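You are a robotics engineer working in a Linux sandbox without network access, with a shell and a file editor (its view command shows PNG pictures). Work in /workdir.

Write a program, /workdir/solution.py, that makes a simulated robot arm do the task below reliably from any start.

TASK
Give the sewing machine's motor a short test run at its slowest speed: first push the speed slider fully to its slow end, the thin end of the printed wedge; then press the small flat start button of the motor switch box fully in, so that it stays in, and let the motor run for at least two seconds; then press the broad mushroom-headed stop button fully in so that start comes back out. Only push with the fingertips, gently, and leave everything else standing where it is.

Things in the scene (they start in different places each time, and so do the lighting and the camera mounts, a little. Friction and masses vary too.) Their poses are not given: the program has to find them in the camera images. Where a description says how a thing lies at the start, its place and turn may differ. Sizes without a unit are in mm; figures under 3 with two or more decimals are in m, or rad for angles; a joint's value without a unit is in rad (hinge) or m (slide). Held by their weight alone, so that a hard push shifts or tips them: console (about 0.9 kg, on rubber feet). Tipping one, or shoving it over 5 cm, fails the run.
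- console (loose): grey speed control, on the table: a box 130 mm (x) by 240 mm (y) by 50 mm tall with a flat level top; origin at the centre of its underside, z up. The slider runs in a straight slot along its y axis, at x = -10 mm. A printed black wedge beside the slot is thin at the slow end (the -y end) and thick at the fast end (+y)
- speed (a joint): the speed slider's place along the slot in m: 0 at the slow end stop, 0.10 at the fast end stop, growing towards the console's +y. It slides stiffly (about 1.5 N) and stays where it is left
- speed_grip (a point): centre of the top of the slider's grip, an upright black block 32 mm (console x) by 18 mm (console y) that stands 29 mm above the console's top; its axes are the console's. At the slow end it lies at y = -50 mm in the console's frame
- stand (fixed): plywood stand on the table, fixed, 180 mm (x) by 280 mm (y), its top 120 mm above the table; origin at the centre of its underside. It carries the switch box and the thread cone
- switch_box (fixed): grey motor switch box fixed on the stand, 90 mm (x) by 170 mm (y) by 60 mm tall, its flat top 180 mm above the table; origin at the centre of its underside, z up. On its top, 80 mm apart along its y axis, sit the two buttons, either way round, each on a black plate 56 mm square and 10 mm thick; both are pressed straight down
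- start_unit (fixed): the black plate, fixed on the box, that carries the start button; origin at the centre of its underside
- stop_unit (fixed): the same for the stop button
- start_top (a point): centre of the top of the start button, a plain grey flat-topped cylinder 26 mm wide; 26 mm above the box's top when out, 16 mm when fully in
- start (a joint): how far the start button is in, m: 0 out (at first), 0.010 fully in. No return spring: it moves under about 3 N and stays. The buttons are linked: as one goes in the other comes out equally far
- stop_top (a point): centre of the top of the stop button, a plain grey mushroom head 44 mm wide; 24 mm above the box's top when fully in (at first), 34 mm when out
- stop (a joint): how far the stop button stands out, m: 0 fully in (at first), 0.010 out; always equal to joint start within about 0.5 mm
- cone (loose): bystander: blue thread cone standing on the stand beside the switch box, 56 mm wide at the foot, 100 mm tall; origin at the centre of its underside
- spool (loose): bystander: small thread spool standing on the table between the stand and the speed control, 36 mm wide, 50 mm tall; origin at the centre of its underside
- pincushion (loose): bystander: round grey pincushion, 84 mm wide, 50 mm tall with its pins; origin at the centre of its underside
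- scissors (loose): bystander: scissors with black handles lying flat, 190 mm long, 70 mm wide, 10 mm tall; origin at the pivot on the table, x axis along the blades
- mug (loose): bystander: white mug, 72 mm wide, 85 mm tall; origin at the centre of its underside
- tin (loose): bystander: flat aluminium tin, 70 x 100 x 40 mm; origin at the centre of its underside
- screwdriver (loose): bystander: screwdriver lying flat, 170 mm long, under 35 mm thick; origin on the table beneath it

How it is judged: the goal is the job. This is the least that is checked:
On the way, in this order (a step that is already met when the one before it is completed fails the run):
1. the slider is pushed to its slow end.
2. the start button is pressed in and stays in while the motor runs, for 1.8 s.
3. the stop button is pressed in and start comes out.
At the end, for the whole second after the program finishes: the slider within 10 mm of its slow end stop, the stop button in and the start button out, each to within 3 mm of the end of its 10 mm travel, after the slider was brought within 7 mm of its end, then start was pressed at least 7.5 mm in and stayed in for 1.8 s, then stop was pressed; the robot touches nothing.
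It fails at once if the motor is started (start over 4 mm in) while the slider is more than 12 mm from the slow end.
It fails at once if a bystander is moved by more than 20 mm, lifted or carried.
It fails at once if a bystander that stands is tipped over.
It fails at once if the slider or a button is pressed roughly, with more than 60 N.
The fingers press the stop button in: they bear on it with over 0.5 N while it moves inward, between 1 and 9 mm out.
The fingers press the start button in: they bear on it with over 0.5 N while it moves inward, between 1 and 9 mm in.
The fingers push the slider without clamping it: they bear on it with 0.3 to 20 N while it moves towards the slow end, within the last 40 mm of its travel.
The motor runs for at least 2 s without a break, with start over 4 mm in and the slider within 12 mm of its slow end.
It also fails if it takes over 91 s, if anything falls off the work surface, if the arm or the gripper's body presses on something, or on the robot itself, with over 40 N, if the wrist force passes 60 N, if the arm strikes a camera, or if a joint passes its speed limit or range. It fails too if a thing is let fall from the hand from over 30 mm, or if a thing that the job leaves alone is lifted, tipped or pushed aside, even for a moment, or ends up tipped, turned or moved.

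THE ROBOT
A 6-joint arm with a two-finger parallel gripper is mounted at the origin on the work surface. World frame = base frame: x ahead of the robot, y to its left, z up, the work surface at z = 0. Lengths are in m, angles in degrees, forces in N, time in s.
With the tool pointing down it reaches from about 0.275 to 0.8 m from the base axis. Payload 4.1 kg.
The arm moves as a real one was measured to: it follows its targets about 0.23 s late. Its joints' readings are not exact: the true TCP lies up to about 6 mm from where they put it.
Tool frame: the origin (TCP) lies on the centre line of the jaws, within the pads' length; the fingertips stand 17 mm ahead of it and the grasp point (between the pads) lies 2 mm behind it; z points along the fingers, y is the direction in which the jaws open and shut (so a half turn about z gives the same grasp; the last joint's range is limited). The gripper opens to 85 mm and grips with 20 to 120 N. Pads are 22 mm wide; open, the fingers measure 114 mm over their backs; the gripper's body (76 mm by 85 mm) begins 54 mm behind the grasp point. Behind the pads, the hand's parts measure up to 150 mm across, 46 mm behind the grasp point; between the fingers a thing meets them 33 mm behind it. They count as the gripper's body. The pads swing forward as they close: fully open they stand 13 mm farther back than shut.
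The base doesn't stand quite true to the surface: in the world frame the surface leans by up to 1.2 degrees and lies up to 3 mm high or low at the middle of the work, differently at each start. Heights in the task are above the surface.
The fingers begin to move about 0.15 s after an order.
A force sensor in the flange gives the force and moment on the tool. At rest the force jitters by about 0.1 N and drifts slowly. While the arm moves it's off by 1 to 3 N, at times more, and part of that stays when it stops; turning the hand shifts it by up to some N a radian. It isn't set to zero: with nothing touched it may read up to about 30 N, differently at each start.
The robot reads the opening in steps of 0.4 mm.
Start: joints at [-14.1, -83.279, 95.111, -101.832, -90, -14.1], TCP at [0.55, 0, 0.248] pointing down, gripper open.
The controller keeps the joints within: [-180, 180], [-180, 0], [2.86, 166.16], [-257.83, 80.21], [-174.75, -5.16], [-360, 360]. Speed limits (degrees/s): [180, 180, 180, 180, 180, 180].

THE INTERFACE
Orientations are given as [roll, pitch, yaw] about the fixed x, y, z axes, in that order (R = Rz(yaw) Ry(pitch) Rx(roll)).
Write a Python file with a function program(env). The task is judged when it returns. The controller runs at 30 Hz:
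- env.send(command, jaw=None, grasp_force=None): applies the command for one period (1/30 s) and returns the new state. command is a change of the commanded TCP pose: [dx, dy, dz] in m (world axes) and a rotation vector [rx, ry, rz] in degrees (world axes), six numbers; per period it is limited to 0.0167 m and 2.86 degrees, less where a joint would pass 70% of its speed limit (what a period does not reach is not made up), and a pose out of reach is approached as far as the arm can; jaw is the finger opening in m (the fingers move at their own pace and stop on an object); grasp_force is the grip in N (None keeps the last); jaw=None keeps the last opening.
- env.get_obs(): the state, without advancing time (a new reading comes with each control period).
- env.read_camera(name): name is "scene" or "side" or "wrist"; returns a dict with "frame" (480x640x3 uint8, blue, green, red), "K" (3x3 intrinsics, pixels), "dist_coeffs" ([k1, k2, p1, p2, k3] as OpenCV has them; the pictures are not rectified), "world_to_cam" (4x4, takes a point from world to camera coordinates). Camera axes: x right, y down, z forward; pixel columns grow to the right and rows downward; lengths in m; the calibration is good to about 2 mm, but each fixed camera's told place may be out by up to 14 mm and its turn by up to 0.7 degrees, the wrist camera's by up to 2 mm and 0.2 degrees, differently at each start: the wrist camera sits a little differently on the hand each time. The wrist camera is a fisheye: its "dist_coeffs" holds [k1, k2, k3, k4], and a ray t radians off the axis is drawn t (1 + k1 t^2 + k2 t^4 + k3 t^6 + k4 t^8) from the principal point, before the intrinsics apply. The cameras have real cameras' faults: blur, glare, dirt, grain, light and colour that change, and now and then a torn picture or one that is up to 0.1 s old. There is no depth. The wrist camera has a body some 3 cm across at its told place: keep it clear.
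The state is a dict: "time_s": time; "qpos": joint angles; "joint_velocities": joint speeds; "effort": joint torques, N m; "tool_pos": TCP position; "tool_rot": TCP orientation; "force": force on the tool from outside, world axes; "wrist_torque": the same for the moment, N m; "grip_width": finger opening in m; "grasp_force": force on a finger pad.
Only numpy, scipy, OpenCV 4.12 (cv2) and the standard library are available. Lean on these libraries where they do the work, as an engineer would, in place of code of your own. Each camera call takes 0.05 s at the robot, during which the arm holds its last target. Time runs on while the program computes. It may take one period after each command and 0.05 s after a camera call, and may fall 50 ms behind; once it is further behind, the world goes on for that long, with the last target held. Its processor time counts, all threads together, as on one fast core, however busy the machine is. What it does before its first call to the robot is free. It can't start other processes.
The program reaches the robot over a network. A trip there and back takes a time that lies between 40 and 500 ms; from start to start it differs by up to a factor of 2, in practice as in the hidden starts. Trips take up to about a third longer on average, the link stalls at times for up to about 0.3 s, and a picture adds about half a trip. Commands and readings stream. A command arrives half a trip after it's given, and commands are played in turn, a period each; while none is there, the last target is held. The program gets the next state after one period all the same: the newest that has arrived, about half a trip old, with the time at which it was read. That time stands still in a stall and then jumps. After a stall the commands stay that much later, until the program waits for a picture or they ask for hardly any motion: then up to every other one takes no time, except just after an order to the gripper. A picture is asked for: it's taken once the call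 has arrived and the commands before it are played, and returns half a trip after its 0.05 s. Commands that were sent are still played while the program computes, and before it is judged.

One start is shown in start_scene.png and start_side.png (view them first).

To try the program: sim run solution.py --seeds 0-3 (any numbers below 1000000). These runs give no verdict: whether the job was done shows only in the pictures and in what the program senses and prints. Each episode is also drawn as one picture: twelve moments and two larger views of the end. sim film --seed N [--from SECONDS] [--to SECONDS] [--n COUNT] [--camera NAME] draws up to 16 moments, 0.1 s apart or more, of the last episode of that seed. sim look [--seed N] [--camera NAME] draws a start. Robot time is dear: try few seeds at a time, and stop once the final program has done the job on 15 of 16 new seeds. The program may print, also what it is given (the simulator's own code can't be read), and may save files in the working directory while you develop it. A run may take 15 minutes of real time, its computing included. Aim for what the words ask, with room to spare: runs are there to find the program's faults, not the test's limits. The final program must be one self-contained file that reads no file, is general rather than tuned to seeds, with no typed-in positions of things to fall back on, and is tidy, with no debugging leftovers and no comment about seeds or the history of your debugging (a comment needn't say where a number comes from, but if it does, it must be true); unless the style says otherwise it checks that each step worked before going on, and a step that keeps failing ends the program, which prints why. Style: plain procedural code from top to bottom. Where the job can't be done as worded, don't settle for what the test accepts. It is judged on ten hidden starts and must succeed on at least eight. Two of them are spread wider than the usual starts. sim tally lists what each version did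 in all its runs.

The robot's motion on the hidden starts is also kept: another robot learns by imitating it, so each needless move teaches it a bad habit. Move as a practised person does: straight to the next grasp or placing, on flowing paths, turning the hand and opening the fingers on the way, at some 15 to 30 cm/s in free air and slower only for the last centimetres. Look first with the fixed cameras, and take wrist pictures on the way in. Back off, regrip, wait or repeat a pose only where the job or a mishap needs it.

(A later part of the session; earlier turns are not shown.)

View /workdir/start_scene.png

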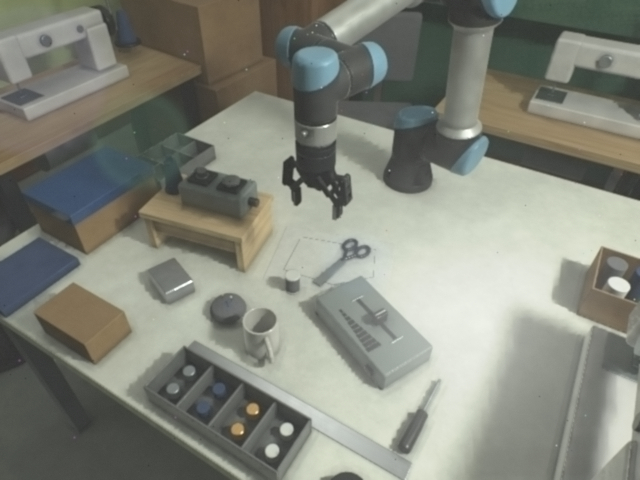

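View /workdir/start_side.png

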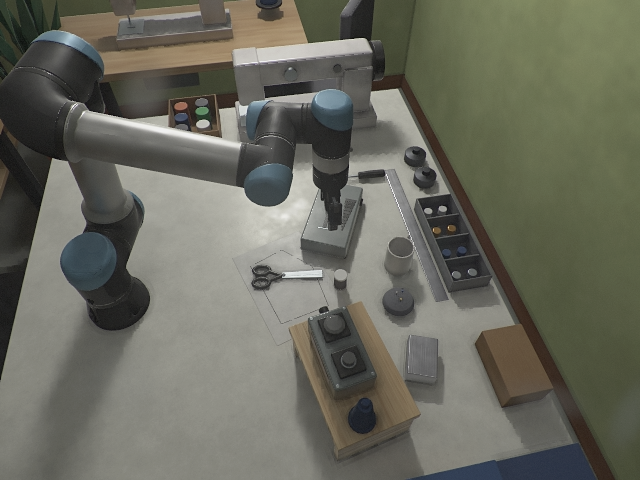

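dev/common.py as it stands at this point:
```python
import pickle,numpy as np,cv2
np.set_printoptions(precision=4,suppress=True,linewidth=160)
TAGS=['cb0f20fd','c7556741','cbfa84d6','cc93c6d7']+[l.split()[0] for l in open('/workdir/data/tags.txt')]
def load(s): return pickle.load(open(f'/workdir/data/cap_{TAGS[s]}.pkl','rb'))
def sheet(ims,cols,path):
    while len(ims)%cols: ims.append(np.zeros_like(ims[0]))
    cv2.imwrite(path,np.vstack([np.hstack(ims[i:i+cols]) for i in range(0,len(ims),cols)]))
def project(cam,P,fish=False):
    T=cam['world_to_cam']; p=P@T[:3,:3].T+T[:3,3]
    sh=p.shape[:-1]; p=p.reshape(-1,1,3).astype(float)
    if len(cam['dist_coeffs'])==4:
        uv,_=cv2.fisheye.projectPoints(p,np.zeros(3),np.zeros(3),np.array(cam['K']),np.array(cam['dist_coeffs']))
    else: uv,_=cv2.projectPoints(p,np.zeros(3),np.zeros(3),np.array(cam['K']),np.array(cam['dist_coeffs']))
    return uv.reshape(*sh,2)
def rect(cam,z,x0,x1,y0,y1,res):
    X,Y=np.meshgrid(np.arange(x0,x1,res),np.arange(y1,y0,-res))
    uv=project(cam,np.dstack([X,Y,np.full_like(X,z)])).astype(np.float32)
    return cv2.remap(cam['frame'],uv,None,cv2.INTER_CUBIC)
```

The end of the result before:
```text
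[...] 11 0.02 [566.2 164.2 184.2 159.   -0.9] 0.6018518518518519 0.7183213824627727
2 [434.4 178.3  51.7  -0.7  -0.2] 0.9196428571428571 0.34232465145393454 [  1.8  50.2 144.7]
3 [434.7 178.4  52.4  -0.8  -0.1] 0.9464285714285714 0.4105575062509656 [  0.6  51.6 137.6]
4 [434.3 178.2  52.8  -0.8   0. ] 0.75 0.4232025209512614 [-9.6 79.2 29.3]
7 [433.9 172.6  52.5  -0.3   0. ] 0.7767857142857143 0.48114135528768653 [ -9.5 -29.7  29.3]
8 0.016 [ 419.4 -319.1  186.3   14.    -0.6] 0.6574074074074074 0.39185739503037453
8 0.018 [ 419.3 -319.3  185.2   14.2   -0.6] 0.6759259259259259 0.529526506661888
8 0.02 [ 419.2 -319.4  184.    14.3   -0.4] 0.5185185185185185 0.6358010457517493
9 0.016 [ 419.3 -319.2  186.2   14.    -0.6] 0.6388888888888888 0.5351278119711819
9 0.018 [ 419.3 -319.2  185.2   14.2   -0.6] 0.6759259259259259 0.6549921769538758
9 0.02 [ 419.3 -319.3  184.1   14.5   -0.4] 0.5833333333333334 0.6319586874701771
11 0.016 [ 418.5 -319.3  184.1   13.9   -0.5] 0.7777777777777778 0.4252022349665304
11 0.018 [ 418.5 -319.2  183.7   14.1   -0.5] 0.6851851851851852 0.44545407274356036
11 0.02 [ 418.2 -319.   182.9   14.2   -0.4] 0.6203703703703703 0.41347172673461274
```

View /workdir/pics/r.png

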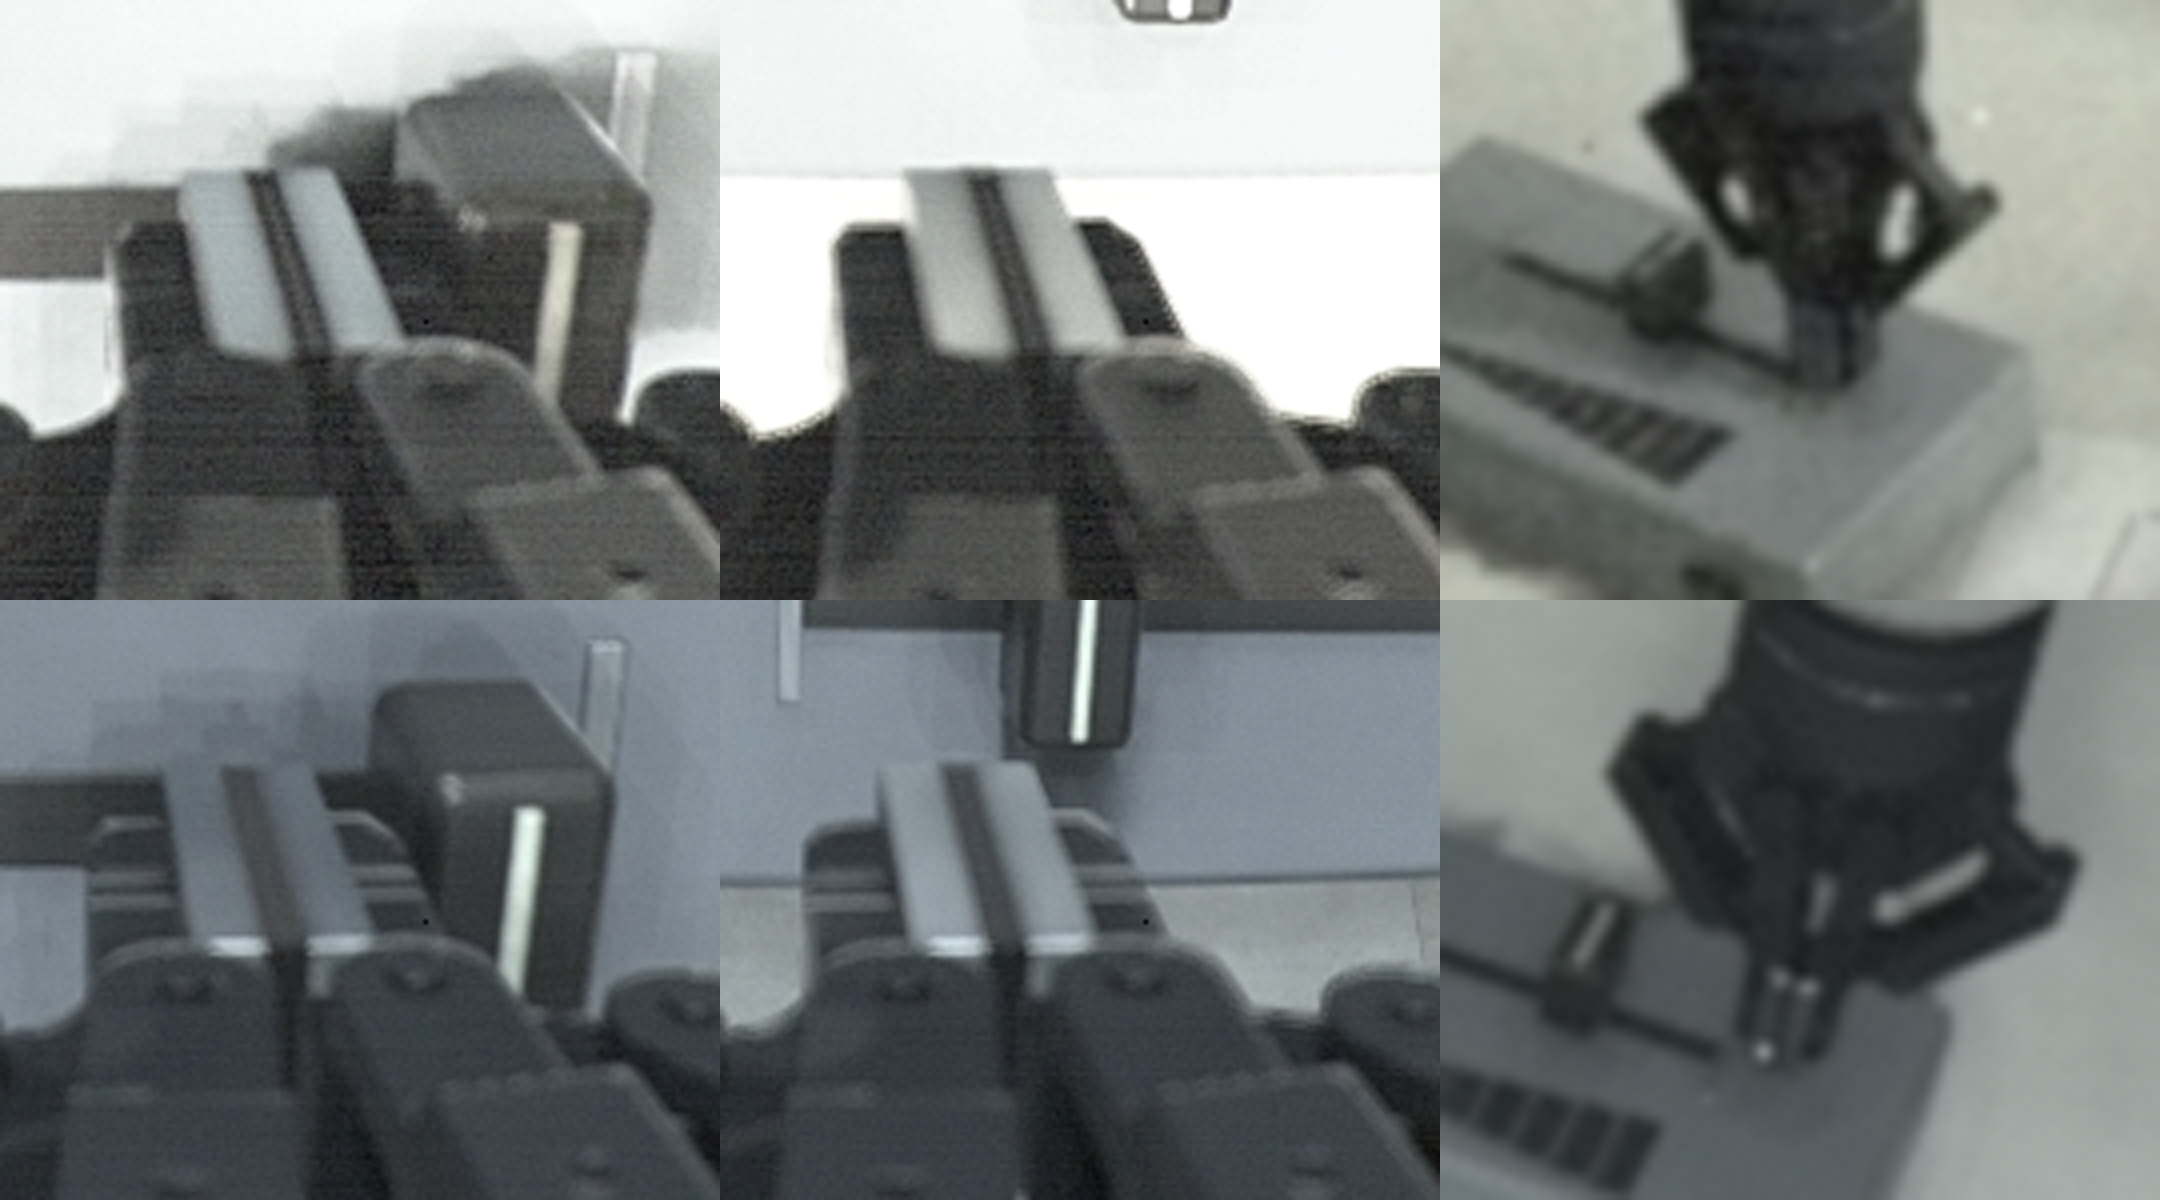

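```bash
cd /workdir; cat > solution.py <<'E'
"""Test-run the sewing machine: slider to slow, press start, wait, press stop.

The fixed cameras find the console and the switch box, a wrist picture on the way in
refines each, and the closed fingertips push by feel for the last millimetres.
Lengths are in m and angles in rad. A pose is [x, y, z, yaw]; for a device it is that of
the centre of its top face.
"""
import cv2
import numpy as np
from scipy.interpolate import BSpline
from scipy.ndimage import convolve1d
from scipy.optimize import least_squares

PERIOD = 1 / 30
TRIES = 3

# Hand
TIP = 0.017                 # closed fingertips ahead of the TCP
PAD_HALF_WIDTH = 0.011
CRUISE_SPEED = 0.25
NEAR_SPEED = 0.15
TURN_SPEED = np.radians(80)
CRUISE_HEIGHT = 0.285       # of the TCP; the fingertips then pass well over the cone

# Console, in its own frame
CONSOLE_HEIGHT = 0.050
SLOT_X = -0.010
SLOW_Y, FAST_Y = -0.050, 0.050
GRIP_HALF = (0.016, 0.009)
GRIP_HEIGHT = 0.029

# Switch box, in its own frame, taken with the start button towards +y
BOX_HEIGHT = 0.180
START_Y, STOP_Y = 0.040, -0.040
START_OUT, STOP_OUT = 0.026, 0.034
TRAVEL = 0.010
RUN_TIME = 2.0

# Centre and half sizes of the part of the table that the arm can work on
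WORK_CENTRE, WORK_HALF = (0.53, 0.0), (0.29, 0.56)


class StepFailed(Exception):
    """A step did not work in any of its tries."""


# ---------------------------------------------------------------- geometry

def about_z(yaw):
    c, s = np.cos(yaw), np.sin(yaw)
    return np.array([[c, -s, 0], [s, c, 0], [0, 0, 1]])


def on(pose, x, y, z):
    """World position of a point given in a device's frame."""
    return pose[:3] + about_z(pose[3]) @ [x, y, z]


def wrap(angle, period=2 * np.pi):
    return (angle + period / 2) % period - period / 2


def project(view, points):
    """Pixels of world points, for whole grids at a time."""
    T, K, k = (np.asarray(view[key]) for key in ("world_to_cam", "K", "dist_coeffs"))
    p = points @ T[:3, :3].T + T[:3, 3]
    xy = p[..., :2] / p[..., 2:]
    r = np.hypot(xy[..., :1], xy[..., 1:]) + 1e-9
    if len(k) == 4:
        t = np.arctan(r)
        xy = xy * t / r * np.polyval([*k[::-1], 1], t * t)
    else:
        xy = xy * np.polyval([k[4], k[1], k[0], 1], r * r)
    return xy * K.diagonal()[:2] + K[:2, 2]


# ---------------------------------------------------------------- edge models
# A model has a row for each edge point: x, y, its height when seen from behind, its
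# height when its wall faces the camera, the normal (nx, ny), and whether the normal
# is known to point to the lighter side.

def line(a, b, top=0.0, foot=0.0, signed=True, step=0.006):
    """A straight edge, lighter on its right."""
    a, b = np.array(a), np.array(b)
    length = np.linalg.norm(b - a)
    count = max(1, round(length / step))
    dx, dy = (b - a) / length
    return [[*(a + (b - a) * (i + 0.5) / count), top, foot, dy, -dx, signed] for i in range(count)]


def polygon(corners, **options):
    """A dark shape, its corners given anticlockwise."""
    return [row for a, b in zip(corners, corners[1:] + corners[:1]) for row in line(a, b, **options)]


def rectangle(x, y, hx, hy, **options):
    return polygon([(x - hx, y - hy), (x + hx, y - hy), (x + hx, y + hy), (x - hx, y + hy)], **options)


def light_disc(y, radius, z, count):
    angles = np.linspace(0, 2 * np.pi, count, endpoint=False)
    return [[radius * c, y + radius * s, z, z, -c, -s, True] for c, s in zip(np.cos(angles), np.sin(angles))]


def console_models():
    """The console's outline for searching, and its print, bar by bar, for fitting."""
    slot = (line((SLOT_X + 0.005, -0.063), (SLOT_X + 0.005, 0.063))
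            + line((SLOT_X - 0.005, 0.063), (SLOT_X - 0.005, -0.063)))
    wedge = polygon([(0.0378, -0.062), (0.0422, -0.062), (0.0576, 0.062), (0.0224, 0.062)])
    rim = rectangle(0, 0, 0.064, 0.119, signed=False, step=0.012)
    bars = [row for i in range(10)
            for row in rectangle(0.040, (i - 4.5) * 0.0124, 0.003 + i * 0.00153, 0.0056, step=0.008)]
    return np.array(slot + wedge + rim), np.array(slot + bars)


def box_models(start_in):
    """The switch box for searching, and its plates and buttons alone for fitting."""
    plates = [row for y in (START_Y, STOP_Y)
              for row in rectangle(0, y, 0.0275, 0.0275, top=0.009, step=0.007)]
    buttons = (light_disc(START_Y, 0.013, 0.025 - start_in, 16)
               + light_disc(STOP_Y, 0.022, 0.017 + start_in, 28))
    rim = rectangle(0, 0, 0.044, 0.084, signed=False, step=0.012)
    return np.array(plates + buttons + rim), np.array(plates + buttons)


def grip_model():
    """The black grip, with the white stripe across its top, about its own foot."""
    block = rectangle(0, 0, *GRIP_HALF, top=GRIP_HEIGHT - 0.001, step=0.004)
    stripe = {"top": GRIP_HEIGHT, "foot": GRIP_HEIGHT, "step": 0.002}
    return np.array(block + line((-0.011, 0.0012), (0.011, 0.0012), **stripe)
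                    + line((0.011, -0.0012), (-0.011, -0.0012), **stripe))


def place(model, pose, view):
    """World points and normals of the model's edges as this camera sees them."""
    R = about_z(pose[3])
    points = model[:, :3] @ R.T + pose[:3]
    normals = model[:, 4:6] @ R[:, :2].T
    facing = ((view["eye"] - points) * normals).sum(axis=1) > 0
    points[facing, 2] = pose[2] + model[facing, 3]
    return points, normals


# ---------------------------------------------------------------- vision

def take_picture(env, name):
    view = dict(env.read_camera(name))
    view["grey"] = cv2.cvtColor(view["frame"], cv2.COLOR_BGR2GRAY).astype(np.float32) + 10
    view["eye"] = np.linalg.inv(view["world_to_cam"])[:3, 3]
    return view


def sample(image, pixels):
    return cv2.remap(image, pixels.astype(np.float32), None, cv2.INTER_LINEAR,
                     borderMode=cv2.BORDER_REPLICATE)


def edge_maps(view, x, y, z):
    """For 12 directions, how surely (-100..100) an edge faces that way on the plane at z."""
    top = np.log(sample(view["grey"], project(view, np.dstack([x, y, np.full_like(x, z)]))))
    gx, gy = cv2.Sobel(top, -1, 1, 0, scale=1 / 8), cv2.Sobel(top, -1, 0, 1, scale=1 / 8)
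    strength = cv2.magnitude(gx, gy) + 1e-6
    weight = 100 * strength / (strength + 0.025)
    maps = []
    for angle in np.arange(12, dtype=np.float32) * np.float32(np.pi / 12):
        match = (gx * np.cos(angle) + gy * np.sin(angle)) / strength
        maps.append((weight * match * np.square(match * match)).astype(np.int16))
    return maps


def search(view, model, centre, half, yaws, cell):
    """Best (score 0..1, pose) of the model over a level rectangle about centre."""
    pad = int(np.hypot(model[:, 0], model[:, 1]).max() / cell) + 2
    nx, ny = (int(h / cell) for h in half)
    x, y = np.meshgrid(centre[0] + cell * np.arange(-nx - pad, nx + pad + 1),
                       centre[1] + cell * np.arange(-ny - pad, ny + pad + 1))
    heights = np.unique(model[:, 2:4])
    layers = [edge_maps(view, x, y, centre[2] + h) for h in heights]
    best = (-np.inf, None)
    for yaw in yaws:
        points, normals = place(model, np.array([*centre, yaw]), view)
        points -= centre
        cells = np.rint(points[:, :2] / cell).astype(int) + pad
        levels = abs(points[:, 2:] - heights).argmin(axis=1)
        directions = np.rint(np.arctan2(normals[:, 1], normals[:, 0]) * 12 / np.pi).astype(int) % 24
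        votes = np.zeros((2 * ny + 1, 2 * nx + 1), np.int16)
        for (i, j), level, direction, signed in zip(cells, levels, directions, model[:, 6]):
            vote = layers[level][direction % 12][j:j + 2 * ny + 1, i:i + 2 * nx + 1]
            if not signed:
                votes += abs(vote)
            elif direction < 12:
                votes += vote
            else:
                votes -= vote
        _, peak, _, (i, j) = cv2.minMaxLoc(votes)
        score = peak / 100 / len(model)
        if score > best[0]:
            best = (score, np.array([x[0, i + pad], y[j + pad, 0], centre[2], yaw]))
    return best


def fit(view, model, pose):
    """Fit the pose, height included, to the nearest edges. Returns (share that fits, pose)."""
    grey = cv2.GaussianBlur(view["grey"], (0, 0), 0.7)
    guess = np.append(pose, 0.0)    # the last unknown is how far blur spreads the dark shapes

    def edges(unknowns):
        points, normals = place(model, unknowns, view)
        return points + unknowns[4] * normals, normals

    for reach in (0.004, 0.002, 0.0015):
        points, normals = edges(guess)
        offsets = np.linspace(-reach, reach, 25)
        pixels = project(view, points[:, None] + offsets[:, None] * normals[:, None])
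        profiles = sample(grey, pixels)
        slopes = np.gradient(profiles, offsets * 1000, axis=1) / profiles.mean(axis=1, keepdims=True)
        peaks = slopes.argmax(axis=1)
        seen = (slopes.max(axis=1) > 0.03) & (peaks > 0) & (peaks < len(offsets) - 1)
        if seen.sum() < 10:
            return 0.0, pose
        found = pixels[np.arange(len(model)), peaks]
        along = project(view, points + 0.001 * np.cross(normals, [0, 0, 1])) - project(view, points)
        across = along[:, ::-1] * [1, -1] / np.linalg.norm(along, axis=1, keepdims=True)
        result = least_squares(lambda u: ((project(view, edges(u)[0]) - found) * across).sum(axis=1)[seen],
                               guess, loss="cauchy", f_scale=0.7, x_scale=[1, 1, 1, 10, 1], max_nfev=8)
        guess = result.x
    return (abs(result.fun) < 1.5).sum() / len(model), guess[:4]


def find_devices(env, *devices):
    """Rough poses, from the fixed cameras, of devices given as (name, models, height)."""
    yaws = np.radians(np.arange(-180, 180, 5))
    for _ in range(TRIES):
        views = [take_picture(env, name) for name in ("scene", "side")]
        found = [max((search(view, models[0], (*WORK_CENTRE, height), WORK_HALF, yaws, 0.003) for view in views),
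                     key=lambda match: match[0]) for _, models, height in devices]
        missing = [device[0] for device, (score, _) in zip(devices, found) if score < 0.42]
        if not missing:
            return [pose for _, pose in found]
    raise StepFailed("the fixed cameras do not show the " + " or the ".join(missing))


def sight(env, models, rough, turns=(0.0,), least=0.5):
    """A device's exact pose and the wrist picture it came from, or (None, None)."""
    yaws = [rough[3] + turn + offset for turn in turns for offset in np.radians(np.arange(-8, 9, 2))]
    for _ in range(TRIES):
        view = take_picture(env, "wrist")
        _, pose = search(view, models[0], rough[:3], (0.046, 0.046), yaws, 0.002)
        share, pose = fit(view, models[1], pose)
        if share >= least and abs(pose[2] - rough[2]) < 0.020:
            return pose, view
    return None, None


def find_grip(view, console):
    """The grip's y in the console's frame, or None if it does not show."""
    model = grip_model()
    places = np.arange(SLOW_Y - 0.006, FAST_Y + 0.006, 0.0005)
    edges = [place(model, np.append(on(console, SLOT_X, y, 0), console[3]), view) for y in places]
    points, normals = np.array(edges).swapaxes(0, 1)
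    light, dark = (sample(view["grey"], project(view, points + side * normals)) for side in (0.0012, -0.0012))
    scores = np.tanh(np.log(light / dark) / 0.3).mean(axis=1)
    return places[scores.argmax()] if scores.max() > 0.35 else None


# ---------------------------------------------------------------- motion
# arm is a dict: the env, the commanded pose ("target") and the newest state.

def command(arm, target):
    """Command a TCP pose, fingers shut, for one period. Returns whether the state is new."""
    change = target - arm["target"]
    before = arm["state"]["time_s"]
    arm["state"] = arm["env"].send([*change[:3], 0, 0, np.degrees(change[3])], jaw=0.0)
    arm["target"] = np.array(target)
    return arm["state"]["time_s"] > before


def hold(arm, seconds):
    for _ in range(round(seconds / PERIOD)):
        command(arm, arm["target"])


def glide(arm, yaw, *legs):
    """Run through legs, each (speed, control points of a curve), without stopping between.

    The hand turns to yaw along the first leg.
    """
    poses = [arm["target"]]
    for speed, controls in legs:
        begin = poses[-1]
        controls = np.array([begin[:3], *controls])
        degree = min(2, len(controls) - 1)
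        knots = np.pad(np.linspace(0, 1, len(controls) - degree + 1), degree, mode="edge")
        curve = BSpline(knots, controls, degree)
        fine = np.linspace(0, 1, 200)
        distance = np.append(0, np.linalg.norm(np.diff(curve(fine), axis=0), axis=1).cumsum())
        duration = max(distance[-1] / speed, abs(yaw - begin[3]) / TURN_SPEED, PERIOD)
        shares = np.linspace(0, 1, int(np.ceil(duration / PERIOD)) + 1)[1:]
        points = curve(np.interp(shares * distance[-1], distance, fine))
        poses.extend(np.column_stack([points, begin[3] + shares * (yaw - begin[3])]))
    window = np.hanning(15)[1:-1]
    padded = np.pad(poses, ((5, 6), (0, 0)), mode="edge")
    for pose in convolve1d(padded, window / window.sum(), axis=0, mode="nearest"):
        command(arm, pose)


def cruise(arm, goal, yaw):
    """Arc over everything on the table to goal, and let the arm catch up for a picture."""
    here = arm["target"][:3]
    shares = (0.0, 0.55) if here[2] < goal[2] else (0.12, 0.9)    # climb early, come down late
    over = [[*(here + share * (goal - here))[:2], CRUISE_HEIGHT] for share in shares]
    glide(arm, yaw, (CRUISE_SPEED, [*over, goal]))
    hold(arm, 0.15)


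def advance(arm, direction, speed, lead, limit):
    """One period along direction: not past limit, and at most lead ahead of the arm."""
    at = arm["target"][:3] @ direction
    goal = min(at + speed * PERIOD, arm["state"]["tool_pos"] @ direction + lead, limit)
    return command(arm, arm["target"] + np.append(max(goal - at, 0) * direction, 0))


# ---------------------------------------------------------------- the slider

def push_yaw(console):
    """The hand's yaw that puts the flat side of the pads, and the camera, towards slow."""
    return wrap(console[3] - np.pi / 2)


def push_grip(arm, console, grip_y):
    """Come down behind the grip and push it until the end stop is felt, or must be reached."""
    forward = about_z(console[3]) @ [0, -1, 0]
    height = TIP + 0.012
    touch = GRIP_HALF[1] + PAD_HALF_WIDTH
    behind = grip_y + touch + 0.014
    end = on(console, SLOT_X, SLOW_Y + touch, height)
    glide(arm, push_yaw(console),
          (NEAR_SPEED, [on(console, SLOT_X, behind, height + 0.05), on(console, SLOT_X, behind, height)]),
          (0.07, [end - 0.004 * forward]))

    # The console itself slides at only about 2 N more than the slider, so creep.
    end = end @ forward
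    sliding, latest = [], []
    deadline = arm["state"]["time_s"] + 6
    while arm["state"]["time_s"] < deadline:
        if not advance(arm, forward, 0.005, 0.002, end + 0.003):
            continue
        at = arm["state"]["tool_pos"] @ forward
        latest = latest[-1:] + [-arm["state"]["force"] @ forward]
        if at < end - 0.003 or len(sliding) < 3:
            sliding.append(latest[-1])
        elif min(latest) > np.median(sliding[-10:]) + 1.2 or at > end + 0.0025:
            break
    ahead = (arm["target"][:3] - arm["state"]["tool_pos"]) @ forward
    command(arm, arm["target"] - np.append((ahead + 0.001) * forward, 0))


def set_slowest(arm, console):
    env, models = arm["env"], console_models()
    for attempt in range(TRIES):
        if attempt:
            console, = find_devices(env, ("console", models, CONSOLE_HEIGHT))
        cruise(arm, on(console, SLOT_X, FAST_Y + 0.010, 0.14), push_yaw(console))
        console, view = sight(env, models, console)
        grip_y = None if console is None else find_grip(view, console)
        if grip_y is None:
            why = "the wrist camera does not show the slider"
            continue
        push_grip(arm, console, grip_y)
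        console, view = sight(env, models, console, least=0.2)
        grip_y = None if console is None else find_grip(view, console)
        if grip_y is not None and grip_y < SLOW_Y + 0.003:
            print(f"Slider at slow ({(grip_y - SLOW_Y) * 1000:+.1f} mm from the end).")
            return
        why = "the slider is not seen at its slow end after the push"
        glide(arm, arm["target"][3], (NEAR_SPEED, [arm["target"][:3] + [0, 0, 0.11]]))
    raise StepFailed(why)


# ---------------------------------------------------------------- the buttons

def press_yaw(box):
    """The hand's yaw that lays the two buttons side by side in the wrist picture."""
    return wrap(box[3], np.pi)


def sight_box(arm, rough, button_y, start_in):
    """Go over a button and return the switch box's exact pose."""
    env, models = arm["env"], box_models(start_in)
    for attempt in range(TRIES):
        if attempt:
            rough, = find_devices(env, ("switch box", models, BOX_HEIGHT))
        yaw = press_yaw(rough)
        cruise(arm, on(rough, 0, button_y, 0.10) - about_z(yaw) @ [0.015, 0, 0], yaw)
        box, _ = sight(env, models, rough, turns=(0.0, np.pi))
        if box is not None:
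            return box
    raise StepFailed("the wrist camera does not show the buttons")


def press_down(arm, name, seen_top):
    """Press the button under the fingertips home; they meet it at about TCP height seen_top.

    Quick while the button must still have room, then with so short a lead on the arm that
    the force at the bottom stays small. Returns whether the button went fully in.
    """
    down = np.array([0.0, 0.0, -1.0])
    free, latest, felt_top = [arm["state"]["force"][2]], [], None
    deadline = arm["state"]["time_s"] + 10
    while arm["state"]["time_s"] < deadline:
        if felt_top is None:
            quick_until = seen_top - TRAVEL + 0.003
        else:
            quick_until = max(felt_top + 0.0003, seen_top - 0.002) - TRAVEL
        if arm["target"][2] > quick_until + 1e-5:
            fresh = advance(arm, down, 0.018, 0.008, -quick_until)
        else:
            fresh = advance(arm, down, 0.005, 0.001, TRAVEL + 0.007 - seen_top)
        if not fresh:
            continue
        z, force = arm["state"]["tool_pos"][2], arm["state"]["force"][2]
        if z > seen_top + 0.005:
            free.append(force)
        push = force - np.median(free[-8:])
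        latest = latest[-2:] + [(z, push)]
        if felt_top is None and z < seen_top + 0.005 and min(f for _, f in latest) > 1.3:
            felt_top = latest[0][0]
        if push > 7:
            travel = 0.0 if felt_top is None else felt_top - z
            print(f"{name} button: firm after {travel * 1000:.1f} mm.")
            return abs(travel - TRAVEL) < 0.0015 or abs(seen_top - TRAVEL - z) < 0.003
    return False


def press(arm, box, name, button_y, out_height, start_in, not_before=0.0):
    """Press a button fully in, no sooner than not_before. Returns the box's pose."""
    for attempt in range(TRIES):
        if attempt:
            box = sight_box(arm, box, button_y, start_in)
        here, top = arm["target"][:3], on(box, 0, button_y, out_height + TIP)
        clear = box[2] + STOP_OUT + TIP + 0.020
        lift = [[*here[:2], clear]] if here[2] < clear else []
        glide(arm, arm["target"][3], (NEAR_SPEED, [*lift, [*top[:2], clear], top + [0, 0, 0.008]]))
        while arm["state"]["time_s"] < not_before:
            hold(arm, PERIOD)
        if press_down(arm, name, top[2]):
            return box
    lift_off(arm)
    raise StepFailed(f"the {name.lower()} button does not go fully in")


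def lift_off(arm):
    glide(arm, arm["target"][3], (NEAR_SPEED, [arm["target"][:3] + [0, 0, 0.06]]))


# ---------------------------------------------------------------- the job

def program(env):
    state = env.get_obs()
    arm = {"env": env, "state": state,
           "target": np.append(state["tool_pos"], np.radians(state["tool_rot"][2]))}
    try:
        console, box = find_devices(env, ("console", console_models(), CONSOLE_HEIGHT),
                                    ("switch box", box_models(0.0), BOX_HEIGHT))
        set_slowest(arm, console)
        box = sight_box(arm, box, START_Y, 0.0)
        box = press(arm, box, "Start", START_Y, START_OUT, 0.0)
        press(arm, box, "Stop", STOP_Y, STOP_OUT, TRAVEL, not_before=arm["state"]["time_s"] + RUN_TIME)
        lift_off(arm)
        print("Test run done.")
    except StepFailed as failure:
        print(f"Giving up: {failure}.")
E
cat > dev/wrap.py <<'E'

# ---- development recorder
import pickle as _pk
_prog=program
_ev=[]
def _trace(name):
    f=globals()[name]
    def g(*a,**k):
        r=f(*a,**k); _ev.append((name,len(_log),len(_pics)-1,r if name not in('sight',) else r[0],a[2:] if name=='press_down' else None)); return r
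    globals()[name]=g
for _n in ('search','fit','find_grip','push_grip','press_down','sight','find_devices','glide'): _trace(_n)
_log=[];_pics=[]
class _Env:
    def __init__(s,e): s.e=e; s.c=None
    def get_obs(s):
        o=s.e.get_obs(); s.c=np.r_[o['tool_pos'],0]; return o
    def send(s,c,jaw=None):
        o=s.e.send(c,jaw); s.c=s.c+[*c[:3],c[5]]
        _log.append([o['time_s'],*s.c,*o['tool_pos'],o['tool_rot'][2],*o['force']]); return o
    def read_camera(s,n):
        c=s.e.read_camera(n); _pics.append((n,c,len(_log))); return c
def program(env):
    try: _prog(_Env(env))
    finally:
        tag='%08x'%(int(abs(_pics[0][1]['world_to_cam']).sum()*1e9)%2**32)
        print('tag',tag)
        _pk.dump((np.array(_log),_pics,_ev),open('/workdir/data/run_%s.pkl'%tag,'wb'))
E
cat > dev/go.sh <<'E'
cd /workdir; cat solution.py dev/wrap.py > dev/traced.py; sim run dev/traced.py --seeds $1 | tee -a data/runs.txt
E
cat > dev/rep.py <<'E'
from common import *
import sys,re
sys.path.insert(0,'/workdir'); import solution as S
def tags():
    return {int(s):t for s,t in re.findall(r'seed (\d+): ran.*?tag (\w+)',open('/workdir/data/runs.txt').read(),re.S)}
def run(s): return pickle.load(open(f'/workdir/data/run_{tags()[s]}.pkl','rb'))
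def view(c):
    class E: 
        def read_camera(s,n): return c
    return S.take_picture(E(),'')
def report(s):
    log,pics,ev=run(s); print('--- seed',s,'pics',len(pics))
    f=lambda p:'None' if p is None else '%.1f %.1f %.1f %.1f'%(*(p[:3]*1000),np.degrees(p[3]))
    print(' search',['%.2f'%e[3][0] for e in ev if e[0]=='search'],'fit',['%.2f'%e[3][0] for e in ev if e[0]=='fit'])
    con=None
    for k,(n,i,pi,r,a) in enumerate(ev):
        if n=='find_devices': print(' rough',[f(p) for p in r])
        if n=='sight': print(' sight',f(r)); con=r
        if n=='find_grip': print(' grip',r)
        if n=='push_grip':
            fw=S.about_z(con[3])@[0,-1,0]; L=log[i-60:i+8]
            y=(L[:,5:8]-con[:3])@fw*1000-30; F=-L[:,9:12]@fw
            print(' push',' '.join('%.1f:%.1f'%(a,b-F[:25].mean()) for a,b in list(zip(y,F))[20::3]))
        if n=='press_down':
            j=[e[1] for e in ev[:k] if e[0]=='glide'][-1]; L=log[j:i+20]
            z=(L[:,7]-a[0])*1000; F=L[:,11]-np.median(L[:10,11])
            print(' press ok=%s bottom %.1f  peak %.1f  t %.2f-%.2f soft %.1f'%(r,log[i-1,7]*1000-a[0]*1000+10,F.max(),L[0,0],log[i-1,0],np.median(F[(z<-2)&(z>-6)])))
if __name__=='__main__':
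    for s in sys.argv[1:]: report(int(s))
E
bash dev/go.sh 0-2; cd dev; python3 rep.py 0 1 2
```

```text
seed 0: ran (20.49 s, 0.58 s of it while the program computed)
  peaks (forces smoothed over 0.04 s; joint_speed as a share of its limit): {'wrist_N': 11.25, 'joint_speed': 0.28}
  printed:
    Slider at slow (+0.5 mm from the end).
    Start button: firm after 9.8 mm.
    Stop button: firm after 9.7 mm.
    Test run done.
    tag cb0f20fd
seed 1: ran (19.82 s, 0.44 s of it while the program computed)
  peaks (forces smoothed over 0.04 s; joint_speed as a share of its limit): {'wrist_N': 13.24, 'joint_speed': 0.52}
  printed:
    Slider at slow (-1.0 mm from the end).
    Start button: firm after 9.7 mm.
    Stop button: firm after 10.1 mm.
    Test run done.
    tag c7556741
seed 2: ran (23.66 s, 0.6 s of it while the program computed)
  peaks (forces smoothed over 0.04 s; joint_speed as a share of its limit): {'wrist_N': 10.91, 'joint_speed': 0.37}
  printed:
    Slider at slow (-0.5 mm from the end).
    Start button: firm after 9.5 mm.
    Stop button: firm after 10.1 mm.
    Test run done.
    tag cbfa84d6
seed 0 drawn, picture: /workdir/pics/film_33_0.png
seed 1 drawn, picture: /workdir/pics/film_33_1.png
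seed 2 drawn, picture: /workdir/pics/film_33_2.png
3 run
--- seed 0 pics 5
 search ['0.63', '0.65', '0.56', '0.28', '0.55', '0.24', '0.47'] fit ['0.96', '0.49', '0.73']
 rough ['449.0 -300.0 50.0 0.0', '545.0 159.0 180.0 160.0']
 sight 459.5 -300.7 51.5 -1.3
 grip 0.008000000000000056
 push -4.7:-0.0 -4.4:0.1 -4.2:0.2 -4.0:-0.1 -3.6:0.1 -3.2:0.0 -2.7:-0.2 -2.4:0.1 -1.9:0.1 -1.5:0.3 -1.1:0.4 -0.7:-0.2 -0.3:0.2 -0.1:3.7 -0.3:-1.6 -0.8:-1.3
 sight 458.8 -300.5 52.3 -0.9
 grip -0.049499999999999995
 sight 568.2 165.9 187.5 159.3
 press ok=True bottom 1.0  peak 11.2  t 11.70-13.97 soft 3.4
 press ok=True bottom 2.1  peak 9.9  t 15.13-18.19 soft 3.2
--- seed 1 pics 5
 search ['0.69', '0.62', '0.43', '0.71', '0.66', '0.33', '0.62'] fit ['0.95', '0.54', '0.81']
 rough ['446.0 180.0 50.0 0.0', '419.0 -327.0 180.0 15.0']
 sight 437.5 176.5 51.7 -0.9
 grip 0.02300000000000007
 push -4.7:0.1 -4.4:-0.3 -4.1:-0.0 -3.8:-0.1 -3.4:0.0 -2.9:0.2 -2.4:0.2 -2.0:0.1 -1.6:0.4 -1.1:0.1 -0.7:0.1 -0.2:0.4 0.2:0.3 0.4:3.7 0.4:-1.6 -0.1:-1.7
 sight 437.1 176.6 53.0 -1.2
 grip -0.051
 sight 419.9 -318.9 186.3 14.1
 press ok=True bottom 0.2  peak 12.8  t 11.28-13.40 soft 3.8
 press ok=True bottom 0.3  peak 10.9  t 14.57-17.57 soft 3.0
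--- seed 2 pics 5
 search ['0.57', '0.68', '0.57', '0.31', '0.65', '0.29', '0.65'] fit ['0.88', '0.31', '0.78']
 rough ['422.0 -282.0 50.0 -45.0', '593.0 177.0 180.0 -35.0']
 sight 410.1 -293.3 46.9 -44.0
 grip 0.02400000000000007
 push -1.6:-0.1 -1.2:-0.0 -0.8:0.2 -0.6:-0.1 -0.3:-0.2 0.3:0.1 0.5:0.2 0.8:1.0 1.2:1.0 1.5:1.0 1.8:1.1 2.2:1.1 2.4:0.9 2.6:1.0 1.9:-1.5 1.7:-1.6
 sight 409.8 -294.0 46.2 -44.6
 grip -0.050499999999999996
 sight 591.4 164.0 182.8 -35.7
 press ok=True bottom 4.6  peak 9.5  t 14.26-16.59 soft 5.0
 press ok=True bottom 2.9  peak 10.1  t 17.74-21.28 soft 2.2
```

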